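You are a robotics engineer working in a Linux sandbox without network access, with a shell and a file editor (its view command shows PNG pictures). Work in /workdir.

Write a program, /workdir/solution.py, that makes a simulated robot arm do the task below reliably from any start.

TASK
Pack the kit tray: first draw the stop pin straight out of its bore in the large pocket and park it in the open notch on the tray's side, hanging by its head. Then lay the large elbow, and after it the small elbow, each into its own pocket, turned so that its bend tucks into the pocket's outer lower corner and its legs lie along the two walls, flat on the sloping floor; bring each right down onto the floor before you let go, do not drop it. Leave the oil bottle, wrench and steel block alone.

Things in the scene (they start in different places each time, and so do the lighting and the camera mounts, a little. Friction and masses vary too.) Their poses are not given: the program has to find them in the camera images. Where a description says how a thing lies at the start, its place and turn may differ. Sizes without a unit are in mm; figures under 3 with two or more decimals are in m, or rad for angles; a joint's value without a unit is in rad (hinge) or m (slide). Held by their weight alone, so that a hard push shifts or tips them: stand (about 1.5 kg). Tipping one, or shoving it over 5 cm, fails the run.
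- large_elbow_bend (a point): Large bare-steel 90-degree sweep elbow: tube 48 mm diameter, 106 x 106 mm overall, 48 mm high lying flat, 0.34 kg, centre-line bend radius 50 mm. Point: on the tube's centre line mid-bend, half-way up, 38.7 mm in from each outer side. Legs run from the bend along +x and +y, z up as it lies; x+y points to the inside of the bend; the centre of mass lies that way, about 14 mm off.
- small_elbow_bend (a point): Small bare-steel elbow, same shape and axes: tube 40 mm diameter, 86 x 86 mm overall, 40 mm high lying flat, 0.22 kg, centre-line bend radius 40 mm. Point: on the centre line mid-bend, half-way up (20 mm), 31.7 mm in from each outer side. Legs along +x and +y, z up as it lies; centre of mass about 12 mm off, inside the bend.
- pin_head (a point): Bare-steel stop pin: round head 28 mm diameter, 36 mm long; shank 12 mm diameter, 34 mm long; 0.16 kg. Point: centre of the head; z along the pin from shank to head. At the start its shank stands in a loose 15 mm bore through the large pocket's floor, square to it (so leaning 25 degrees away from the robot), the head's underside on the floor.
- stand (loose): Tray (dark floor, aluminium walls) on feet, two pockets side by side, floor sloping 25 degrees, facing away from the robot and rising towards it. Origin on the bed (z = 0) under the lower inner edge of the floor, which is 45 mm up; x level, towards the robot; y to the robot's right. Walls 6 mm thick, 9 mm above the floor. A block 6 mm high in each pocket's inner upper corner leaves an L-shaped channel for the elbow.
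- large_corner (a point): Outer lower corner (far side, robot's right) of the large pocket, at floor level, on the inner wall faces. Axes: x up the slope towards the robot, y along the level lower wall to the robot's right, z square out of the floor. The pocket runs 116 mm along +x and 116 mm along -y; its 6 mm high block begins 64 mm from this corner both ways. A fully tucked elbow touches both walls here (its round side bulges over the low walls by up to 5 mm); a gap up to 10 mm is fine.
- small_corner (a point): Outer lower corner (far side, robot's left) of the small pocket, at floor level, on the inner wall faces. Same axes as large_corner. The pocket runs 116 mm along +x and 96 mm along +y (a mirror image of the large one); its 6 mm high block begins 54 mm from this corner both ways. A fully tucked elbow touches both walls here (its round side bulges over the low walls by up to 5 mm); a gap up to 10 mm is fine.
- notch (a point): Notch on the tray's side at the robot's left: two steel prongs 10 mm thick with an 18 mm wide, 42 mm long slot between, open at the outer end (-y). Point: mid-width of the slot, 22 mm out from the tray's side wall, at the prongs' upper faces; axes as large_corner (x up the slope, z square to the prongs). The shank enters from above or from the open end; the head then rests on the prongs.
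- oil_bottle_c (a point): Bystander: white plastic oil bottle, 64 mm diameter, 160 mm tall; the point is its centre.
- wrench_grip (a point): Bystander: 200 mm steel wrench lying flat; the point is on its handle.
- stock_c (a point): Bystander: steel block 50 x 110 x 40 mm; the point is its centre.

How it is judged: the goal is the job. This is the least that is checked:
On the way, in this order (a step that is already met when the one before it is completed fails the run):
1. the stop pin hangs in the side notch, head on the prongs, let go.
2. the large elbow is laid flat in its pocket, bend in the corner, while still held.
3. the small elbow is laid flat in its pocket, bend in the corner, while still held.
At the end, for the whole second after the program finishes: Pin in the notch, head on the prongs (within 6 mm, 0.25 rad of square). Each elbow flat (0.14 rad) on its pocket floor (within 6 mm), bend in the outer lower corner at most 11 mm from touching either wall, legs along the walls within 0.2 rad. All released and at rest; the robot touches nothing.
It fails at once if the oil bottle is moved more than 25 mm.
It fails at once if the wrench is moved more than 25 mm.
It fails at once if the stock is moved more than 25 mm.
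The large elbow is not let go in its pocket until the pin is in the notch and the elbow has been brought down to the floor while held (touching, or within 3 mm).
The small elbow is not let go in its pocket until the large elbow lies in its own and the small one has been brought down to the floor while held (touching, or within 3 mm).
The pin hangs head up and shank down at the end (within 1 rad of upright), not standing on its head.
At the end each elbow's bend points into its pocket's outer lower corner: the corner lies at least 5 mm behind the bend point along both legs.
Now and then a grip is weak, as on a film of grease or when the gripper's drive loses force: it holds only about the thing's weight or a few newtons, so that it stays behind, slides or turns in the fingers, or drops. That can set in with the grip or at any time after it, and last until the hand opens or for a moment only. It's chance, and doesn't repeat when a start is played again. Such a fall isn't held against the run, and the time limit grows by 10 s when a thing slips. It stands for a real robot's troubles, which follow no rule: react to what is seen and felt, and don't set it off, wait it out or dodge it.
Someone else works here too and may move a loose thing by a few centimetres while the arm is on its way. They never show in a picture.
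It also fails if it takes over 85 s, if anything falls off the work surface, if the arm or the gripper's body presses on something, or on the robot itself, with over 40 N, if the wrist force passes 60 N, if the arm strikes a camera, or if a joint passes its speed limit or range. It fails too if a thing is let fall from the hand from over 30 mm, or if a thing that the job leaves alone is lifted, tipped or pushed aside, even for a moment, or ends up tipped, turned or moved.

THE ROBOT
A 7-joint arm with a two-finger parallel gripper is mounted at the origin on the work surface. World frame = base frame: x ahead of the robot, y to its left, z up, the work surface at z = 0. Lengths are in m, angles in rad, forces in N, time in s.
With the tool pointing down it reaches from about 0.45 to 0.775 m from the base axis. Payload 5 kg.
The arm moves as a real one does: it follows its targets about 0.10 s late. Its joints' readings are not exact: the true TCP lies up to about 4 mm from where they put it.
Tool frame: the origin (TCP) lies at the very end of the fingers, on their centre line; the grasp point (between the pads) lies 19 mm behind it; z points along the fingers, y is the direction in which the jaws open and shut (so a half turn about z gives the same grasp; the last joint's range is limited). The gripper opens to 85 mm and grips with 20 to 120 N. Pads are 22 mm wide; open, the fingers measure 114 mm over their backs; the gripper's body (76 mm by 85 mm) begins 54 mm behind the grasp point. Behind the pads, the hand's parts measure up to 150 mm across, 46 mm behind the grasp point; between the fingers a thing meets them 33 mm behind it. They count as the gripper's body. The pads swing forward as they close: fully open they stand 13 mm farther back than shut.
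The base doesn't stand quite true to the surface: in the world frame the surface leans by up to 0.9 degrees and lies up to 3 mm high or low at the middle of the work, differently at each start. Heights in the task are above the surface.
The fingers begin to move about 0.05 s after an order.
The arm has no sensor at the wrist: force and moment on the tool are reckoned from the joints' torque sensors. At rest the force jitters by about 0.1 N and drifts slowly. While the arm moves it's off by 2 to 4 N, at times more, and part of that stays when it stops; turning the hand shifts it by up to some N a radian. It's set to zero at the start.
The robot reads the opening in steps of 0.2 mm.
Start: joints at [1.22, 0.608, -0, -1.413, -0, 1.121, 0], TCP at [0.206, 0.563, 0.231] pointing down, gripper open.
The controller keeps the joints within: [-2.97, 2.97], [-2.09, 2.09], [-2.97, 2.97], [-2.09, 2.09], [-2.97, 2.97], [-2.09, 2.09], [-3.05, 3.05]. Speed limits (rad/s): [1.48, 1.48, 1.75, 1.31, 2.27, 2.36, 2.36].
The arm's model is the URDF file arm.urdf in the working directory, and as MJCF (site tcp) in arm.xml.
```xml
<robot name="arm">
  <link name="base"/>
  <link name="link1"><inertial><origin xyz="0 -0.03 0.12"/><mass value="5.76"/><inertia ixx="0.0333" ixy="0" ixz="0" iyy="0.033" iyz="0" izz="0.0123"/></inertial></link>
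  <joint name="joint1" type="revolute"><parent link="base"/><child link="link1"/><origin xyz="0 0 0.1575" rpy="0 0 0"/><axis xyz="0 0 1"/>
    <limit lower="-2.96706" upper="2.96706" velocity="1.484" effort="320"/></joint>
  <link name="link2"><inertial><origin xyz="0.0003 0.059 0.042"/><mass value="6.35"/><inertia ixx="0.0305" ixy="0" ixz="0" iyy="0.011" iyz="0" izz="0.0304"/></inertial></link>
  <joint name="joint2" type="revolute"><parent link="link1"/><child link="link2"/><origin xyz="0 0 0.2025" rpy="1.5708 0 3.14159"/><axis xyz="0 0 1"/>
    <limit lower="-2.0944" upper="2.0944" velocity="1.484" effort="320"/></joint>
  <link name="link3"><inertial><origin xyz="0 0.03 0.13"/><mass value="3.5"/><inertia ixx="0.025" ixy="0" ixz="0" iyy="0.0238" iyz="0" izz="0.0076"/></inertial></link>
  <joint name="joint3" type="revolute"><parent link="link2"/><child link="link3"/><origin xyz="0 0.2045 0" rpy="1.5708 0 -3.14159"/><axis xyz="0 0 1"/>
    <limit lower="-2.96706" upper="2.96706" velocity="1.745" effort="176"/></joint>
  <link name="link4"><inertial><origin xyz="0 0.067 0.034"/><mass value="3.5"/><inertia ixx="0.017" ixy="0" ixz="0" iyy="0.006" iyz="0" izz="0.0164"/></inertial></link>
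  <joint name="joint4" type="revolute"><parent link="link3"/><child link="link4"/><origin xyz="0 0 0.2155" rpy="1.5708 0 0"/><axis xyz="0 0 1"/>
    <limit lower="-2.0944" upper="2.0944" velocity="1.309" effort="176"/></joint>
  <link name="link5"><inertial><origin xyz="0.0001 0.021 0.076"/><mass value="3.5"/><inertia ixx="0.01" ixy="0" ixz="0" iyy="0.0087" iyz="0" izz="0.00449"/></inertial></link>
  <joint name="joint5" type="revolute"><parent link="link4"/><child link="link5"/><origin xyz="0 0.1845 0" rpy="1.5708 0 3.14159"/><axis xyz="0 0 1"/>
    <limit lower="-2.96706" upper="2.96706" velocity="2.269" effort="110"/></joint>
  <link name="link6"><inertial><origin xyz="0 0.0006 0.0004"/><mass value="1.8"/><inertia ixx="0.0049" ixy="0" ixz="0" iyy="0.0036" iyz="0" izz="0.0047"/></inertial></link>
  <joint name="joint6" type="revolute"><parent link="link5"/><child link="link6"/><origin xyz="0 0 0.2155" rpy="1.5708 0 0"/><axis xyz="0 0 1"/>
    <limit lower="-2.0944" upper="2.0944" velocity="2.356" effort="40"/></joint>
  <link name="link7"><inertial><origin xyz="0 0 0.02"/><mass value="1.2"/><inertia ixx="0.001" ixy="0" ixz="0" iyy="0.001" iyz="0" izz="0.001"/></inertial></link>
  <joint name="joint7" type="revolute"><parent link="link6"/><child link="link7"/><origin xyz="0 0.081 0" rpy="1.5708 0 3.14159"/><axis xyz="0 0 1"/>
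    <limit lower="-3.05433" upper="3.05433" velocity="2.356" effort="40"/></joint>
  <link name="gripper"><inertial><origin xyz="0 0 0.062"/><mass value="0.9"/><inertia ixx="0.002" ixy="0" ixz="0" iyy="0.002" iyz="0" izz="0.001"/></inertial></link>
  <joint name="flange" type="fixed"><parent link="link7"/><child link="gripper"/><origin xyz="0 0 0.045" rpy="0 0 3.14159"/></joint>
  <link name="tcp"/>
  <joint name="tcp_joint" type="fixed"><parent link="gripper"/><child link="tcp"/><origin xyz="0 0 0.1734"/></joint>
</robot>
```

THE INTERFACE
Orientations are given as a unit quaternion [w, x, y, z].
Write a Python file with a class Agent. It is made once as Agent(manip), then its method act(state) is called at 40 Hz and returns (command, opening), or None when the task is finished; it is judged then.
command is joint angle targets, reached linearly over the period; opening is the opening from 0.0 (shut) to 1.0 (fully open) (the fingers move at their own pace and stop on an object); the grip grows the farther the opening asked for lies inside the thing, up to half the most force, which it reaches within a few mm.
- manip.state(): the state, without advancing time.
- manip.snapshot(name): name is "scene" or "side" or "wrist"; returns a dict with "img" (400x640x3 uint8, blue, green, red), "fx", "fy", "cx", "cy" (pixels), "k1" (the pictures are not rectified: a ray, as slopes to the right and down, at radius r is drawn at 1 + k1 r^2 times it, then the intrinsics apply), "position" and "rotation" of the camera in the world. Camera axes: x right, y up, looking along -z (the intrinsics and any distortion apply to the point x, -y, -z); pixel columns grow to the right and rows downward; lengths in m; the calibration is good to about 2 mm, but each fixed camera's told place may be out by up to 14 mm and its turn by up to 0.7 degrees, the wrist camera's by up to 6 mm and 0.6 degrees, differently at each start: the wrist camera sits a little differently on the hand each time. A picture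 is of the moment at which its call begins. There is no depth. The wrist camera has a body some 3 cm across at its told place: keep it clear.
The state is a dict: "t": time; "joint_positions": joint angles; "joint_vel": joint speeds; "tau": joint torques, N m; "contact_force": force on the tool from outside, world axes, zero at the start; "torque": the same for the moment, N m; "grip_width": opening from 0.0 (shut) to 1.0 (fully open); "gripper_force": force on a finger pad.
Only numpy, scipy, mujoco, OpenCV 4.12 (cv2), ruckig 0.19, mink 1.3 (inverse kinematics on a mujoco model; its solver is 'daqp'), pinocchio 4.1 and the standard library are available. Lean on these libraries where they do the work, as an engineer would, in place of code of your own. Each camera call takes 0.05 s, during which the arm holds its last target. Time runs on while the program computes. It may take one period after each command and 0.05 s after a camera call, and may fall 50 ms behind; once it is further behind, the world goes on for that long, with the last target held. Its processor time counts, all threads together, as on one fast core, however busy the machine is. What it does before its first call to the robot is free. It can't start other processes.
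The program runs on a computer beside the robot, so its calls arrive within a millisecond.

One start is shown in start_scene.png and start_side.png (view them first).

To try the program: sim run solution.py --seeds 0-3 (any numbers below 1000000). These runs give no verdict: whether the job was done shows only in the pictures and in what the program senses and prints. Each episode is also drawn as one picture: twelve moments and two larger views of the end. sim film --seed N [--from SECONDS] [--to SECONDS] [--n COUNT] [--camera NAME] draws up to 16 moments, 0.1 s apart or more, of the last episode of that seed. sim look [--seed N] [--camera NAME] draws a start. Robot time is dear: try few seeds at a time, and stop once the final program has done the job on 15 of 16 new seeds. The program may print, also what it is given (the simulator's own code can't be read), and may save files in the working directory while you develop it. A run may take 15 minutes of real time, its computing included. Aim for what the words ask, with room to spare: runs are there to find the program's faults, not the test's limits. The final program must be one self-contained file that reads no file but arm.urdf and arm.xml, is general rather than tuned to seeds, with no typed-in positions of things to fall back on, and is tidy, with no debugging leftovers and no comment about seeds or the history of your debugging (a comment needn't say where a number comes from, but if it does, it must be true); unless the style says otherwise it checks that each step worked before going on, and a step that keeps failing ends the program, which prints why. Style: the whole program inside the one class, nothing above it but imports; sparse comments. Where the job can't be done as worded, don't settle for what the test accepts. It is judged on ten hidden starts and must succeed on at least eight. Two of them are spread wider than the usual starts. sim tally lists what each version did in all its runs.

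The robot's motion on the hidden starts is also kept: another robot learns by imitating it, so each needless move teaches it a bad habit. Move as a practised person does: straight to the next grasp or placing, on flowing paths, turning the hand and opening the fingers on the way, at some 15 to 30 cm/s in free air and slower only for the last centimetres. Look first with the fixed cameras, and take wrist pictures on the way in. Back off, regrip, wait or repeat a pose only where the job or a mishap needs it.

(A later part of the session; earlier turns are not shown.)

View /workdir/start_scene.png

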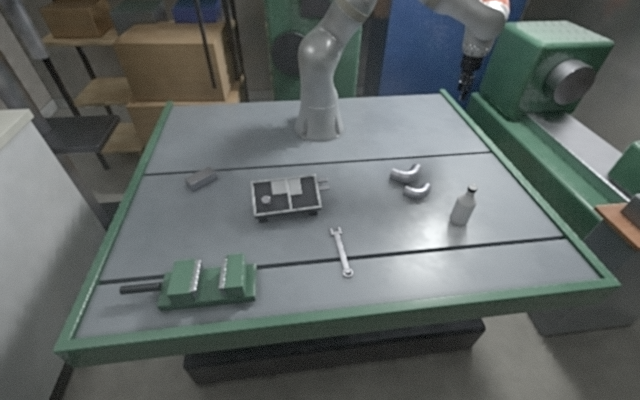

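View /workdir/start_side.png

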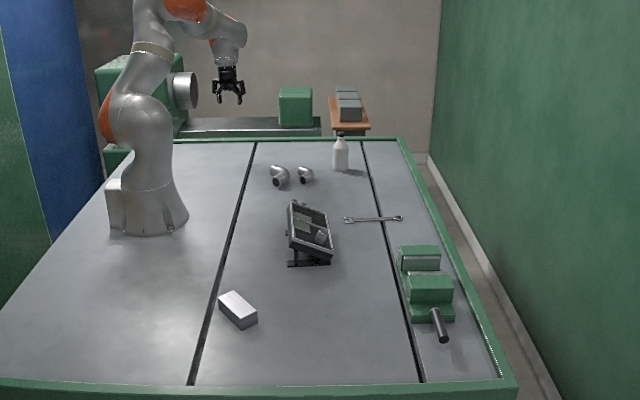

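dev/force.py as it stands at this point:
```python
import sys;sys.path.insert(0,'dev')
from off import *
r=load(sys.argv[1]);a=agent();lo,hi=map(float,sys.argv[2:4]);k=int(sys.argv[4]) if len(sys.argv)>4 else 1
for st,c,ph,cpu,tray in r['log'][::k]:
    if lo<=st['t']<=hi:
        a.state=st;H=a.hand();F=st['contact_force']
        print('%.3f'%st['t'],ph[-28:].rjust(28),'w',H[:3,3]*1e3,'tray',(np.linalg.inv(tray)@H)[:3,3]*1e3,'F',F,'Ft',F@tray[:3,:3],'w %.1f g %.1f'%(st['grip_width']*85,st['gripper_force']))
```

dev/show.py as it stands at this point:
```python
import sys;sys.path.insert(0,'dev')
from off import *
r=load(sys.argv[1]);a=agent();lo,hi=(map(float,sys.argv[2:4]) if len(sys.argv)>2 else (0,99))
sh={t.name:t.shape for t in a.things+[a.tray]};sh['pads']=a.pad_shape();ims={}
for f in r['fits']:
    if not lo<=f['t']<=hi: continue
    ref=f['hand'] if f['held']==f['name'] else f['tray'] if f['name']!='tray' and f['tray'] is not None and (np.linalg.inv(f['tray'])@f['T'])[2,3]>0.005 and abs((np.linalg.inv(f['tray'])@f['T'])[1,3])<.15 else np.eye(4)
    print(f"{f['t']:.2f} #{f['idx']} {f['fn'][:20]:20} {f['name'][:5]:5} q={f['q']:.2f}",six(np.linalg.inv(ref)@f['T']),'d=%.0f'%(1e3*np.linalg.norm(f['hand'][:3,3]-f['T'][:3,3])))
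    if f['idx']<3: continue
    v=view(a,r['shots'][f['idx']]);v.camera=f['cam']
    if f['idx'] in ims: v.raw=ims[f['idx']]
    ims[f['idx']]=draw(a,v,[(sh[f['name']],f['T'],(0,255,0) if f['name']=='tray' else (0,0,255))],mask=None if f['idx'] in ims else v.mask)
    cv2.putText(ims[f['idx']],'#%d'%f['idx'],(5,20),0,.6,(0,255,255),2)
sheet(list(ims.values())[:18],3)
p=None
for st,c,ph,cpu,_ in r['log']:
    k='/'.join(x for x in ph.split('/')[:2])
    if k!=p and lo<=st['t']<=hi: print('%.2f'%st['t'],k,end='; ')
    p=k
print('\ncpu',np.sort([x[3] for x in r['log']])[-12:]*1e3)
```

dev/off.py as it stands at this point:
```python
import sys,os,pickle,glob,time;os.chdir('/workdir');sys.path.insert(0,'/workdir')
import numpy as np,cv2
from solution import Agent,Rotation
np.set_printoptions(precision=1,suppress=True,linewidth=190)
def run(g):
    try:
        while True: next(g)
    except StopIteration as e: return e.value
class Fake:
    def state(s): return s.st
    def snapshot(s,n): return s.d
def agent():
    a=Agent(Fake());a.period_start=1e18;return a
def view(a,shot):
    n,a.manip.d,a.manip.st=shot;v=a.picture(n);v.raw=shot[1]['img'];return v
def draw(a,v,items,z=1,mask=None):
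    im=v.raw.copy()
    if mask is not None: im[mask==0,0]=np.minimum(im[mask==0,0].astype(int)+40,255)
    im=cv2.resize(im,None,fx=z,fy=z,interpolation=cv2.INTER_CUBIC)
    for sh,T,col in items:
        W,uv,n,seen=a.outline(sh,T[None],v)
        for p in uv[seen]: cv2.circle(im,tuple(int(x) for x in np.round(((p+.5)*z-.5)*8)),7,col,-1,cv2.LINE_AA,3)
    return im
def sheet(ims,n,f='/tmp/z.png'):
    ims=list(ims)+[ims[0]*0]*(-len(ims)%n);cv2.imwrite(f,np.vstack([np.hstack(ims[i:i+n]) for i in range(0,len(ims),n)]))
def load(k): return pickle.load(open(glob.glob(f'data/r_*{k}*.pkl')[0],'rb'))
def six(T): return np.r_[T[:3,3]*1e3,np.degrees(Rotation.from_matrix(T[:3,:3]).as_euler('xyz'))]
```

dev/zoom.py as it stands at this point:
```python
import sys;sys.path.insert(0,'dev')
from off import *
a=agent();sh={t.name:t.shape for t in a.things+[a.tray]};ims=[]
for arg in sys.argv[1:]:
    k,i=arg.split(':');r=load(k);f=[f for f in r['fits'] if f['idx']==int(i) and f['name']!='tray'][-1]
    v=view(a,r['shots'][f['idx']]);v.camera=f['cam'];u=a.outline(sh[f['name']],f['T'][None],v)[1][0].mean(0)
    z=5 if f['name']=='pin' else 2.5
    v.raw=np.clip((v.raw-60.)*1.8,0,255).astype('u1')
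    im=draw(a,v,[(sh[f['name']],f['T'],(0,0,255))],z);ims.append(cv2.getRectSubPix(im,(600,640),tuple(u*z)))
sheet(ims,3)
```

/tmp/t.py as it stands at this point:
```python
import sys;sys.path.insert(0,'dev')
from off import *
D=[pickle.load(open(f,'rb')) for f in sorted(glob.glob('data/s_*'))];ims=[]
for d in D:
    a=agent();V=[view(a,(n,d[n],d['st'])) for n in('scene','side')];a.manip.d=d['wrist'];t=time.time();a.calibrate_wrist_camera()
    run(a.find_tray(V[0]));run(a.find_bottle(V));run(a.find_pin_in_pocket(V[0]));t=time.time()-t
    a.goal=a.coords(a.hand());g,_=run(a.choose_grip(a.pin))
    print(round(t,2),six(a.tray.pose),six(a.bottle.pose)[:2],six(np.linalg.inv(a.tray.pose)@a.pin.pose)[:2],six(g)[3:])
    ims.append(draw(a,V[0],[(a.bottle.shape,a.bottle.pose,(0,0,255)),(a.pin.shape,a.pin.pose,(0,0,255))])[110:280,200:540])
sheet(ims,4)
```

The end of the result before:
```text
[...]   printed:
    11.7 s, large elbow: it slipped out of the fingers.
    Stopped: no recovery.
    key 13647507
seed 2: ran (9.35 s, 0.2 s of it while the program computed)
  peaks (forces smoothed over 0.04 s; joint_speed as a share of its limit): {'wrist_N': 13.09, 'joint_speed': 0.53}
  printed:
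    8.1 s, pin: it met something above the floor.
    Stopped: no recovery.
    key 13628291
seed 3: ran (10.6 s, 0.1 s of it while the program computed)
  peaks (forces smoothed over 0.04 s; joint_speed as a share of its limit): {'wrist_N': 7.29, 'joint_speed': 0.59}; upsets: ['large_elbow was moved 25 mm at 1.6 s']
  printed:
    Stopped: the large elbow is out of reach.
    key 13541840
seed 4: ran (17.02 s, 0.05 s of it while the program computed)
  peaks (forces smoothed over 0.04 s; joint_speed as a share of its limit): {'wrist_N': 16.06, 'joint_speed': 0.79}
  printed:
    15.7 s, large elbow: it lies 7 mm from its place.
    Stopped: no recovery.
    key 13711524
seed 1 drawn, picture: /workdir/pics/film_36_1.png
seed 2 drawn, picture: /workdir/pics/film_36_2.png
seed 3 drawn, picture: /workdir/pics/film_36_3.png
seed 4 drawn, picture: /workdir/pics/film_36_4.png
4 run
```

```bash
cd /workdir; python dev/force.py 13647507 11.1 11.8 2|cut -c1-7,36-; python dev/show.py 13628291; python dev/force.py 13628291 7.5 8.2|cut -c1-7,36-; python dev/show.py 13541840;python -c "
import sys;sys.path.insert(0,'dev')
from off import *
r=load('13541840');print({k:six(v) for k,v in r['poses'].items()})";  python dev/show.py 13711524
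```

View /tmp/z.png

View /workdir/pics/film_36_1.png

```text
11.100  w [668.9  71.9   6.5] tray [-115.8 -276.5   12.3] F [-0.7  0.7 -0.2] Ft [ 0.4 -0.8 -0.4] w 61.6 g 0.0
11.150  w [669.   71.9   5.9] tray [-116.1 -276.5   11.7] F [-0.5  0.   0.1] Ft [ 0.4 -0.1 -0.1] w 54.4 g 0.0
11.200  w [669.1  71.9   5.8] tray [-116.2 -276.5   11.7] F [-6.6 -2.8 21.6] Ft [15.6  1.5 16.6] w 47.9 g 55.5
11.250  w [669.3  71.9   6.1] tray [-116.3 -276.4   12.1] F [-3.2 -1.9 13.1] Ft [ 8.8  1.2 10.4] w 47.7 g 55.9
11.300  w [669.3  71.9   6.1] tray [-116.3 -276.4   12.1] F [-2.6 -1.7 10.5] Ft [7.1 1.2 8.3] w 47.7 g 55.9
11.350  w [669.3  71.9   6.3] tray [-116.1 -276.4   12.2] F [-0.2 -0.7 -1.7] Ft [-0.5  0.7 -1.7] w 47.7 g 57.9
11.400  w [669.   71.9   7.1] tray [-115.6 -276.5   12.8] F [-0.3 -0.7 -4.6] Ft [-1.6  0.7 -4.3] w 47.5 g 64.0
11.450  w [668.8  71.9   9.4] tray [-114.4 -276.5   14.8] F [-0.8 -0.8 -4.8] Ft [-1.3  0.6 -4.7] w 47.7 g 52.5
11.500  w [668.8  71.9  13.3] tray [-112.8 -276.5   18.4] F [-0.6 -0.6 -3.1] Ft [-0.7  0.4 -3.1] w 49.0 g 10.1
11.550  w [668.9  71.9  18.6] tray [-110.6 -276.5   23.2] F [ 0.2 -0.1 -2.4] Ft [-1.2  0.1 -2.1] w 49.2 g 4.8
11.600  w [669.   71.8  24.9] tray [-108.  -276.4   28.9] F [-0.9 -0.1 -2. ] Ft [ 0.  -0.1 -2.2] w 47.9 g 1.8
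11.650  w [669.1  71.6  31.4] tray [-105.3 -276.2   34.9] F [ 0.2 -1.1  0.6] Ft [0.3 1.1 0.5] w 43.4 g 3.0
0.10 #2 calibrate_wrist_came pads  q=0.95 [205.9 559.1 230.2 180.    0.   69.9] d=4
0.50 #0 find_tray            tray  q=0.61 [ 657.7 -158.2   45.    -0.   -25.   171.6] d=871
4.10 #7 best 47 90 90        tray  q=0.90 [ 657.2 -176.4   43.3   -0.2  -24.9  168.6] d=169
4.10 #7 best 50 50           pin   q=0.50 [37.6 69.7 18.  -0.   0.  -0. ] d=189
4.50 #8 best 77 77 77        tray  q=0.77 [ 658.3 -176.4   42.    -0.1  -24.9  168.5] d=101
4.58 #8 best 64 64           pin   q=0.64 [37.5 69.9 18.  -0.   0.  -0. ] d=81
6.50 #9 sight_in_hand        pin   q=0.50 [   1.9    0.1   -4.3 -180.     8.4  180. ] d=5
6.50 #9 best 81 81 81        tray  q=0.81 [ 658.4 -174.2   42.8   -0.1  -24.8  168.6] d=129
7.00 #10 sight_in_hand        pin   q=0.57 [   2.4    0.4   -3.7 -180.    10.1  180. ] d=4
7.00 #10 best 82 82 82        tray  q=0.82 [ 657.  -174.2   43.3   -0.2  -24.8  168.7] d=167
7.17 #11 sight_in_hand        pin   q=0.59 [   2.7    0.4   -3.6  179.9   10.6 -180. ] d=5
7.17 #11 best 85 85 85        tray  q=0.85 [ 656.6 -174.3   43.8   -0.2  -24.9  168.7] d=172
0.00 first_look/find_tray; 0.50 first_look/find_bottle; 0.57 pick/choose_grip; 0.60 pick/swing_in; 3.25 pick/home_in; 4.60 pick/until_within; 5.17 pick/grasp; 5.42 pick/until_within; 5.92 place/home_in; 7.25 place/set_down; 8.05 ; 
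cpu [29.3 30.7 30.8 30.9 31.6 36.8 39.1 40.2 41.3 70.8 73.8 75.7]
7.500 ew [632.6 -29.6 138.8] tray [  87.  -137.5   63.9] F [-1.7 -1.3  0.1] Ft [ 1.4  1.6 -0.5] w 25.7 g 60.6
7.525 ew [631.8 -29.4 137.4] tray [  87.2 -137.5   62.3] F [-1.1 -2.   1.1] Ft [1.  2.2 0.7] w 25.7 g 60.6
7.550 ew [631.  -29.2 135.7] tray [  87.3 -137.5   60.4] F [-2.2 -2.3  0.8] Ft [ 1.9  2.7 -0. ] w 25.7 g 60.6
7.575 ew [630.  -29.  133.8] tray [  87.3 -137.4   58.2] F [-1.1 -1.6  0.5] Ft [0.9 1.8 0.2] w 25.7 g 60.6
7.600 ew [629.  -28.8 131.6] tray [  87.4 -137.4   55.7] F [-0.8 -1.7  0.4] Ft [0.6 1.8 0.2] w 25.7 g 60.6
7.625 ew [627.9 -28.6 129.3] tray [  87.4 -137.4   53.2] F [-1.5 -1.9 -0.1] Ft [ 0.9  2.2 -0.6] w 25.7 g 60.6
7.650 ew [626.8 -28.4 126.9] tray [  87.4 -137.4   50.6] F [-1.6 -1.8 -1.2] Ft [ 0.6  2.1 -1.6] w 25.7 g 60.6
7.675 ew [625.7 -28.1 124.5] tray [  87.4 -137.4   47.9] F [-0.7 -2.1 -1.6] Ft [-0.4  2.2 -1.6] w 25.7 g 60.6
7.700 ew [624.5 -27.9 122. ] tray [  87.4 -137.4   45.1] F [-0.7 -2.1 -1.5] Ft [-0.4  2.2 -1.5] w 25.7 g 60.6
7.725 ew [623.4 -27.7 119.5] tray [  87.4 -137.4   42.4] F [-1.  -2.  -1.6] Ft [-0.1  2.1 -1.7] w 25.7 g 60.6
7.750 ew [622.3 -27.5 117. ] tray [  87.4 -137.4   39.7] F [-0.5 -1.5 -0.8] Ft [-0.1  1.6 -0.8] w 25.7 g 60.6
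7.775 ew [621.1 -27.2 114.6] tray [  87.4 -137.4   36.9] F [-1.9  0.1 -1.1] Ft [ 1.2  0.3 -1.8] w 25.7 g 60.6
7.800  w [620.  -27.  112.1] tray [  87.4 -137.4   34.2] F [-1.5 -0.8 -1.6] Ft [ 0.5  1.1 -2. ] w 25.7 g 60.6
7.825  w [618.9 -26.8 109.7] tray [  87.4 -137.4   31.6] F [-1.5 -1.6 -0.7] Ft [ 0.7  1.9 -1.1] w 25.7 g 60.6
7.850  w [617.9 -26.6 107.5] tray [  87.5 -137.4   29.1] F [-1.7 -1.2 -1.2] Ft [ 0.9  1.5 -1.7] w 25.7 g 60.6
7.875  w [616.9 -26.3 105.4] tray [  87.5 -137.4   26.8] F [-1.4 -1.9 -1.6] Ft [ 0.3  2.2 -1.9] w 25.7 g 60.6
7.900  w [616.1 -26.2 103.6] tray [  87.5 -137.4   24.8] F [-1.9 -2.3 -1.7] Ft [ 0.5  2.6 -2.2] w 25.7 g 60.6
7.925  w [615.3 -26.  102. ] tray [  87.5 -137.4   23. ] F [-1.5 -2.1 -1.7] Ft [ 0.2  2.4 -2. ] w 25.7 g 60.6
7.950  w [614.7 -25.9 100.6] tray [  87.5 -137.4   21.6] F [-2.  -2.4 -0.8] Ft [ 1.   2.7 -1.4] w 25.7 g 60.6
7.975  w [614.2 -25.8  99.6] tray [  87.5 -137.4   20.4] F [-1.4 -2.  -0.9] Ft [ 0.5  2.3 -1.2] w 25.7 g 60.6
8.000  w [613.9 -25.7  98.8] tray [  87.5 -137.4   19.5] F [-1.  -2.3 -0.8] Ft [ 0.2  2.4 -1. ] w 25.7 g 60.6
8.025  w [613.7 -25.7  98.2] tray [  87.5 -137.4   18.9] F [-0.8 -2.1 -0.5] Ft [ 0.1  2.2 -0.5] w 25.7 g 60.6
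8.050  w [613.5 -25.6  97.8] tray [  87.5 -137.4   18.4] F [ 2.  -2.   9.6] Ft [1.9 1.6 9.7] w 25.7 g 61.5
0.10 #2 calibrate_wrist_came pads  q=0.96 [ 206.9  563.5  233.8 -180.    -0.    69.9] d=3
0.47 #0 find_tray            tray  q=0.60 [ 605.8 -256.2   45.    -0.   -25.  -176.2] d=931
4.25 #7 best 86 85 86        tray  q=0.86 [ 593.9 -261.2   40.7   -0.1  -24.8 -178.6] d=159
4.33 #7 best 61 60           pin   q=0.61 [37.9 69.8 18.   0.  -0.  -0. ] d=192
4.67 #8 best 84 84 84        tray  q=0.84 [ 595.2 -261.2   40.7   -0.1  -24.7 -178.7] d=94
4.75 #8 best 61 61           pin   q=0.61 [37.6 70.1 18.   0.   0.   0. ] d=82
6.67 #9 sight_in_hand        pin   q=0.66 [  0.   -0.2  -5.5 179.9  -0.9 180. ] d=6
6.67 #9 best 86 86 85        tray  q=0.86 [ 595.2 -261.3   40.6   -0.1  -24.6 -178.7] d=129
7.17 #10 sight_in_hand        pin   q=0.70 [  -0.1   -0.3   -5.3 -180.    -1.3 -180. ] d=5
7.17 #10 best 86 86 86        tray  q=0.86 [ 593.8 -261.8   40.8   -0.1  -24.5 -178.7] d=166
9.18 #11 best 87 87 87        tray  q=0.87 [ 593.7 -262.    41.2   -0.   -24.4 -178.6] d=163
9.25 #11 best 66 66           pin   q=0.66 [  83.  -138.    17.1   -0.     0.     0. ] d=8
0.00 first_look/find_tray; 0.47 first_look/find_bottle; 0.55 pick/swing_in; 3.40 pick/home_in; 4.78 pick/until_within; 5.35 pick/grasp; 5.60 pick/until_within; 6.10 place/home_in; 7.25 place/set_down; 8.68 place/let_go; 8.82 place/until_within; 9.15 place/glance; 9.18 place/sight; 9.28 pick/choose_grip; 9.30 ; 
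cpu [31.4 31.5 31.5 32.5 32.9 33.5 36.5 37.3 46.8 57.  76.6 83.9]
{'pin': array([ 521.7, -125.8,   91.1,   -0.1,  -24.4, -178.6]), 'large elbow': array([285.,  10.,  24.,   0.,   0., 120.]), 'small elbow': array([ 630.,  115.,   20.,    0.,    0., -150.]), 'bottle': array([700., 440.,   0.,   0.,   0.,   0.])}
0.10 #2 calibrate_wrist_came pads  q=0.93 [ 206.9  563.9  226.6 -180.    -0.    69.9] d=5
0.50 #0 find_tray            tray  q=0.56 [ 584.7 -259.    45.     0.   -25.   170.8] d=924
4.35 #7 best 14 85 85        tray  q=0.85 [ 609.3 -261.2   47.8    0.2  -25.2  168.7] d=152
4.35 #7 best 63 63           pin   q=0.63 [37.5 69.8 18.   0.  -0.   0. ] d=176
4.67 #8 best 84 84 84        tray  q=0.84 [ 609.9 -261.3   47.7    0.3  -25.2  168.5] d=94
4.75 #8 best 61 61           pin   q=0.61 [37.4 69.8 18.   0.   0.   0. ] d=73
6.62 #9 sight_in_hand        pin   q=0.61 [   0.2   -0.1   -5.6  179.9    0.9 -180. ] d=6
6.62 #9 best 84 84 84        tray  q=0.84 [ 609.8 -261.    47.6    0.3  -25.2  168.5] d=129
7.12 #10 sight_in_hand        pin   q=0.57 [   0.2   -0.2   -5.6  179.7    1.1 -180. ] d=6
7.12 #10 best 88 88 88        tray  q=0.88 [ 609.1 -260.8   47.8    0.4  -25.3  168.6] d=166
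9.03 #11 best 87 87 87        tray  q=0.87 [ 609.1 -260.8   48.1    0.4  -25.4  168.7] d=164
9.10 #11 best 64 63           pin   q=0.64 [  82.5 -137.3   17.8   -0.    -0.    -0. ] d=8
9.75 #12 best 58 58 58 58 42  large q=0.58 [580.3  89.6  23.    0.    0.   24.1] d=192
10.20 #13 best 61 61 58 62 36  large q=0.61 [579.9  88.5  23.8  -0.    0.1  24.1] d=92
13.10 #14 sight_in_hand        large q=0.53 [  0.    1.  -15.5 179.9  -0.5  -0.5] d=16
13.10 #14 best 86 86 86        tray  q=0.86 [ 609.  -261.6   47.8    0.4  -25.4  168.5] d=146
13.55 #15 sight_in_hand        large q=0.71 [  0.5   1.  -16.1 179.9  -0.1  -0.5] d=16
13.55 #15 best 84 84 84        tray  q=0.84 [ 609.5 -261.6   47.7    0.4  -25.5  168.6] d=91
15.60 #16 best 77 77 77        tray  q=0.77 [ 610.  -261.4   47.7    0.5  -25.6  168.6] d=87
15.70 #16 best 32 62 41 46 54  large q=0.62 [  30.3   71.1   24.5   -0.     0.  -131. ] d=11
0.00 first_look/find_tray; 0.50 first_look/find_bottle; 0.57 pick/swing_in; 3.45 pick/home_in; 4.78 pick/until_within; 5.35 pick/grasp; 5.60 pick/until_within; 6.05 place/home_in; 7.20 place/set_down; 8.53 place/let_go; 8.68 place/until_within; 9.00 place/glance; 9.03 place/sight; 9.12 pick/travel; 9.15 pick/home_in; 10.28 pick/until_within; 10.97 pick/grasp; 11.22 pick/until_within; 11.55 place/travel; 11.72 place/home_in; 13.62 place/set_down; 15.03 place/let_go; 15.18 place/until_within; 15.57 place/glance; 15.60 place/sight; 15.72 ; 
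cpu [ 35.5  35.7  39.2  39.2  39.6  40.1  43.2  43.6  45.8  65.8  75.2 104.5]
```

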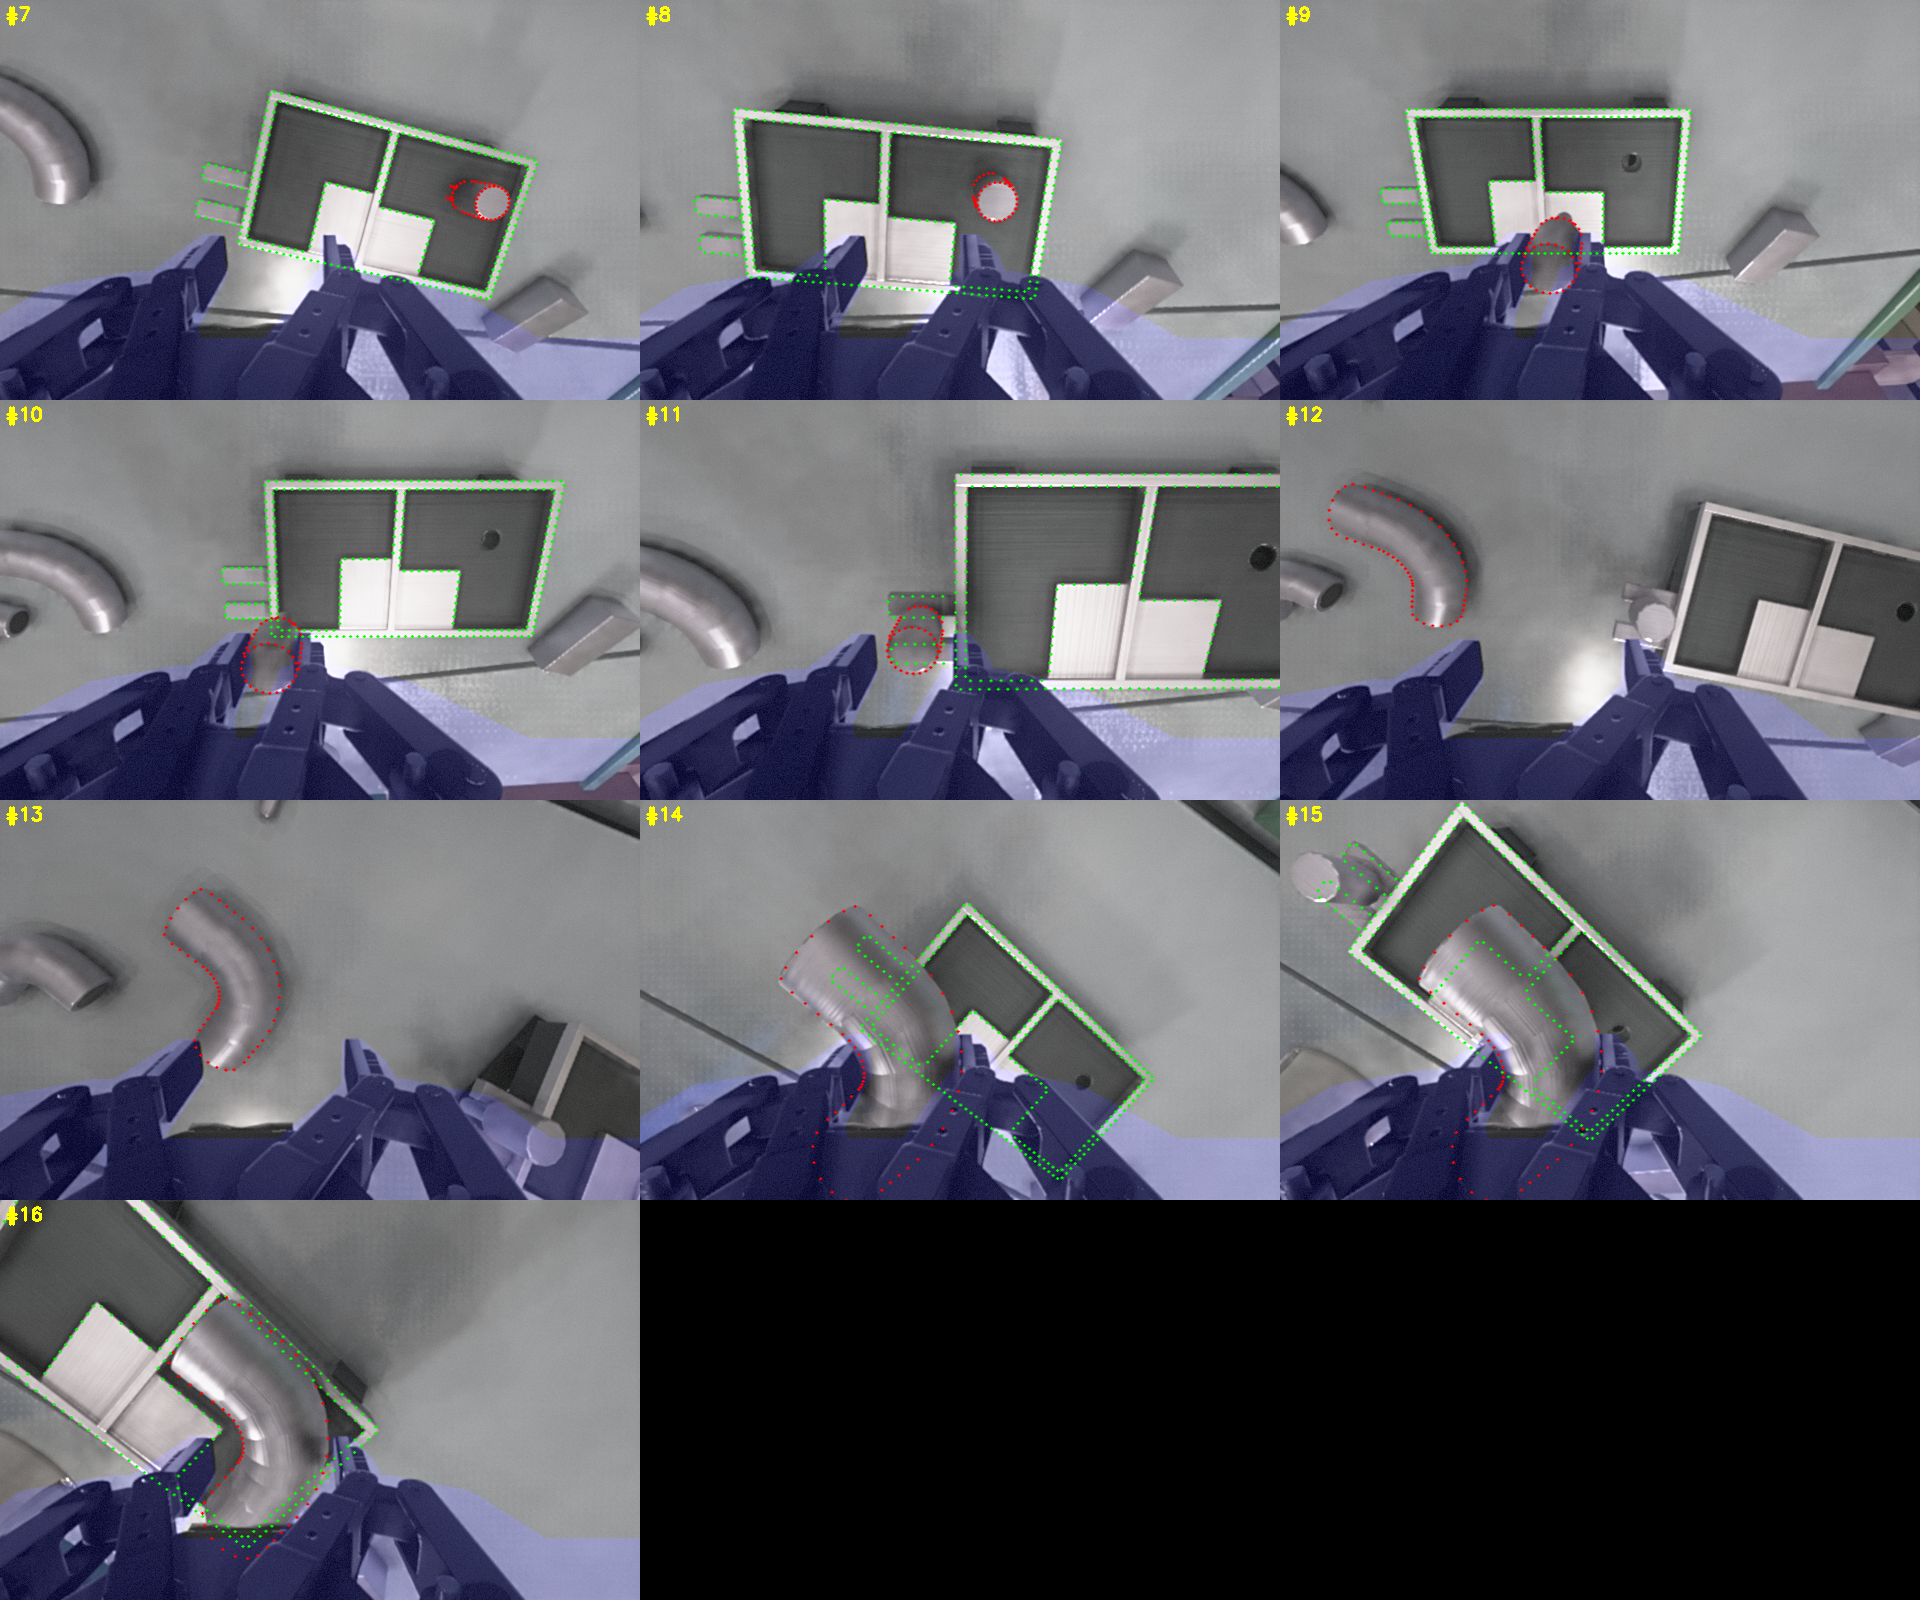

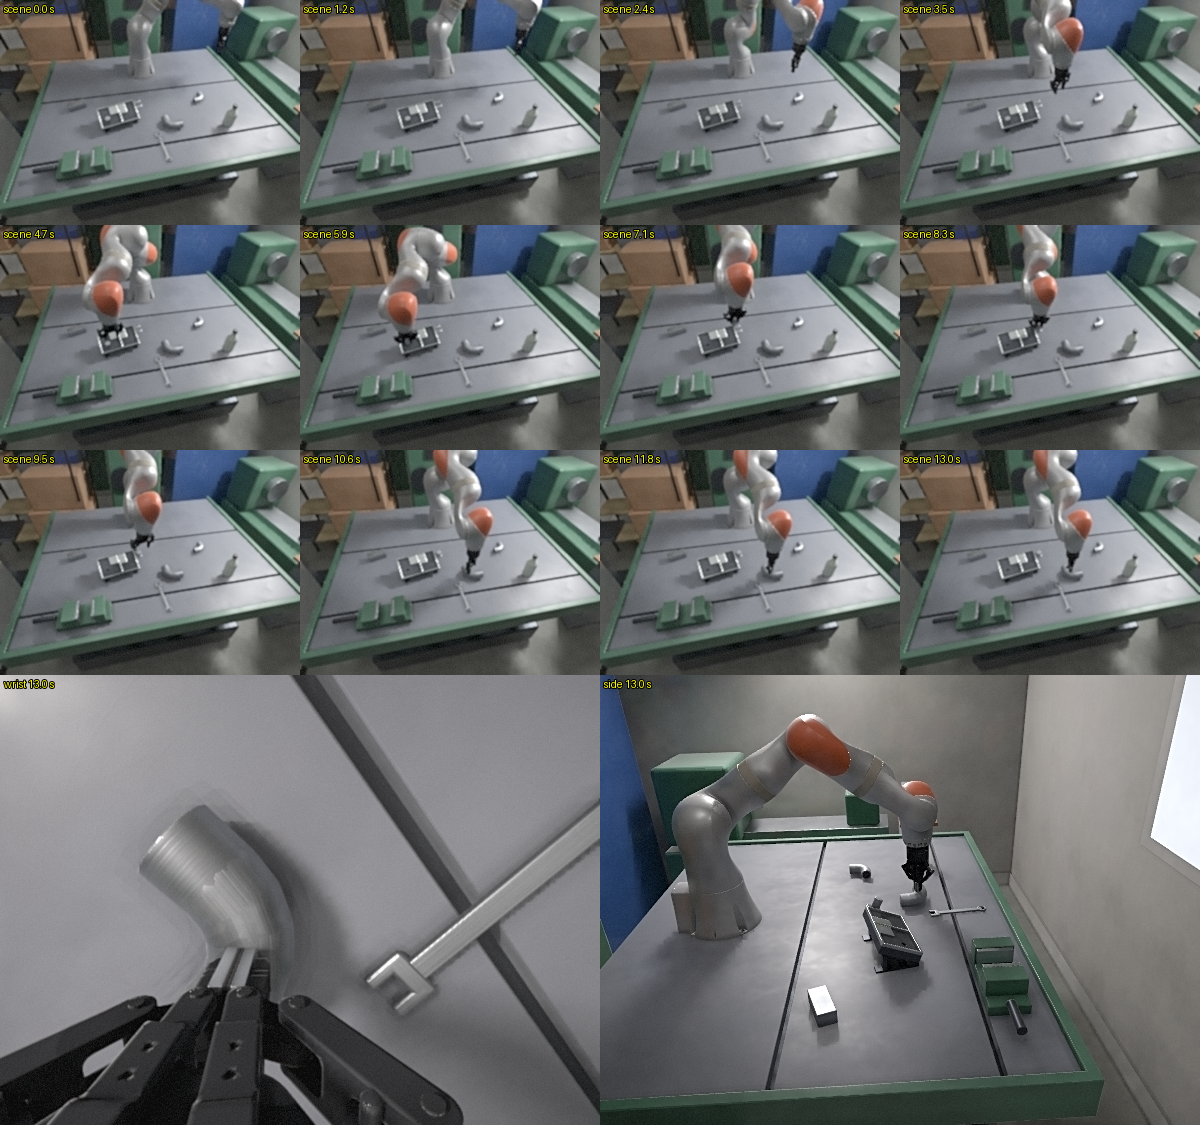

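```bash
cd /workdir; python dev/force.py 13628291 5.3 7.3 2|cut -c1-7,66-; python dev/zoom.py 13628291:9 13628291:10 13628291:11; cp /tmp/z.png /tmp/z2.png; cat > /tmp/t.py <<'E'
import sys;sys.path.insert(0,'dev')
from off import *
ims=[]
for k in ('13541840','13647507','13711524'):
    r=load(k);a=agent();a.mount_fix=r['fix'];V=[view(a,s) for s in r['shots'][2:8]]
    run(a.find_elbows(V[1:5]))
    ims+=[cv2.resize(draw(a,v,[(e.shape,e.pose,(0,0,255)) for e in(a.large,a.small)]),None,fx=.75,fy=.75) for v in V[1:5]]
sheet(ims,4)
E
python /tmp/t.py
```

View /tmp/z.png

View /tmp/z2.png

```text
5.300  [37.1 69.9 14.9] F [-2.  -1.   0.4] Ft [ 1.8  1.4 -0.4] w 42.5 g 0.0
5.350  [37.  69.9 13.9] F [-2.4 -1.4  1.3] Ft [2.4 1.8 0.3] w 35.0 g 0.0
5.400  [36.9 69.9 13.5] F [-1.8 -0.4  3.8] Ft [3.1 0.7 2.8] w 27.6 g 3.0
5.450  [36.9 69.9 13.7] F [-2.4  0.1  8.2] Ft [5.6 0.4 6.5] w 26.1 g 58.5
5.500  [36.9 69.9 13.7] F [-2.4  0.1  8.9] Ft [5.9 0.4 7.1] w 26.1 g 58.6
5.550  [36.9 69.9 13.8] F [-3.3  0.2  4.4] Ft [4.8 0.4 2.6] w 26.1 g 58.7
5.600  [36.9 69.8 14.2] F [-3.8  0.3 -1.1] Ft [ 2.9  0.5 -2.6] w 25.9 g 59.0
5.650  [37.  69.8 15.7] F [-3.7  0.2 -2.2] Ft [ 2.4  0.6 -3.5] w 25.9 g 59.0
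5.750  [36.9 69.9 22.5] F [-3.  -0.7 -1. ] Ft [ 2.1  1.3 -2.1] w 25.9 g 59.0
5.800  [36.9 69.8 25.6] F [-3.9 -0.3 -3.9] Ft [ 1.8  1.1 -5.1] w 25.9 g 59.0
5.850  [36.9 69.8 30.6] F [-3.2 -0.5 -3.9] Ft [ 1.1  1.1 -4.8] w 26.3 g 47.8
5.900  [36.9 69.9 37.1] F [-3.9  0.4 -2.6] Ft [ 2.4  0.4 -4. ] w 27.4 g 12.4
5.950 c[36.8 69.9 44.2] F [-2.  -0.6 -4. ] Ft [ 0.   1.  -4.4] w 25.7 g 62.5
6.000 c[36.8 69.9 51. ] F [-1.9 -1.  -2.3] Ft [ 0.6  1.4 -2.8] w 25.7 g 60.5
6.050 c[36.9 69.8 57.2] F [-2.3 -1.4 -2.3] Ft [ 0.8  1.9 -2.9] w 25.7 g 60.5
6.100 c[37.3 69.3 62.3] F [-1.4 -1.6 -3.1] Ft [-0.4  1.9 -3.2] w 25.7 g 60.5
6.150 c[38.4 67.8 66.7] F [-0.9 -2.9 -3.3] Ft [-1.1  3.  -3.1] w 25.7 g 60.5
6.200 c[40.4 65.  71. ] F [-0.6 -4.  -3.6] Ft [-1.7  4.  -3.1] w 25.7 g 60.5
6.250 c[43.4 60.7 75.8] F [-0.5 -4.3 -4.3] Ft [-2.2  4.3 -3.7] w 25.7 g 60.5
6.300 c[47.3 54.7 81.6] F [-0.6 -5.6 -4. ] Ft [-2.2  5.6 -3.4] w 25.7 g 60.5
6.350 c[52.  47.1 88.2] F [-2.2 -4.6 -3.7] Ft [-0.4  5.  -3.8] w 25.7 g 60.5
6.400 c[57.3 37.9 95.3] F [-1.7 -3.3 -1.9] Ft [ 0.1  3.6 -2.1] w 25.7 g 60.5
6.450 c[ 62.8  27.5 102.2] F [-3.2 -3.1 -2.1] Ft [ 1.4  3.7 -3. ] w 25.7 g 60.5
6.500 a[ 68.1  16.4 108.5] F [-2.2 -4.1 -1.5] Ft [ 0.6  4.4 -1.9] w 25.7 g 60.5
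6.600 c[ 76.6  -4.3 117.1] F [-2.7 -6.3 -2.2] Ft [ 0.3  6.7 -2.5] w 25.7 g 60.5
6.650 c[ 80.3 -15.2 119.4] F [-1.5 -3.  -0.8] Ft [ 0.5  3.3 -1.1] w 25.7 g 60.5
6.700 c[ 83.7 -27.2 120.6] F [-0.8 -3.5 -1.3] Ft [-0.5  3.6 -1.2] w 25.7 g 60.5
6.750 c[ 86.7 -39.3 120.5] F [-0.5 -2.8 -0.3] Ft [-0.1  2.8 -0.2] w 25.7 g 60.5
6.800 c[ 89.4 -51.4 119.1] F [-1.  -3.3 -0.8] Ft [-0.   3.4 -0.8] w 25.7 g 60.5
6.850 c[ 91.5 -63.5 116.4] F [-1.4 -2.1  0. ] Ft [ 0.9  2.3 -0.4] w 25.7 g 60.5
6.900 c2.7 -75.4 112.2] F [-2.6 -2.6 -0.9] Ft [ 1.5  3.1 -1.6] w 25.7 g 60.5
6.950 c3.  -86.9 106.8] F [-1.9 -1.7  0.9] Ft [1.8 2.1 0.1] w 25.7 g 60.5
7.000 a2.6 -97.9 100.3] F [-2.2 -3.3  0.6] Ft [ 1.7  3.6 -0.1] w 25.7 g 60.5
7.100 c89.4 -117.    86.5] F [-2.8 -3.5  0.5] Ft [ 2.1  4.  -0.4] w 25.7 g 60.5
7.150  88.2 -123.7   80.8] F [-1.1 -0.9 -0.9] Ft [ 0.4  1.1 -1.1] w 25.7 g 60.5
7.250 e85.9 -133.7   71. ] F [-2.9 -0.3 -2.3] Ft [ 1.6  0.9 -3.3] w 25.7 g 60.5
7.300 e85.6 -135.8   68.9] F [-1.5 -2.1 -1.7] Ft [ 0.3  2.3 -2. ] w 25.7 g 60.5
```

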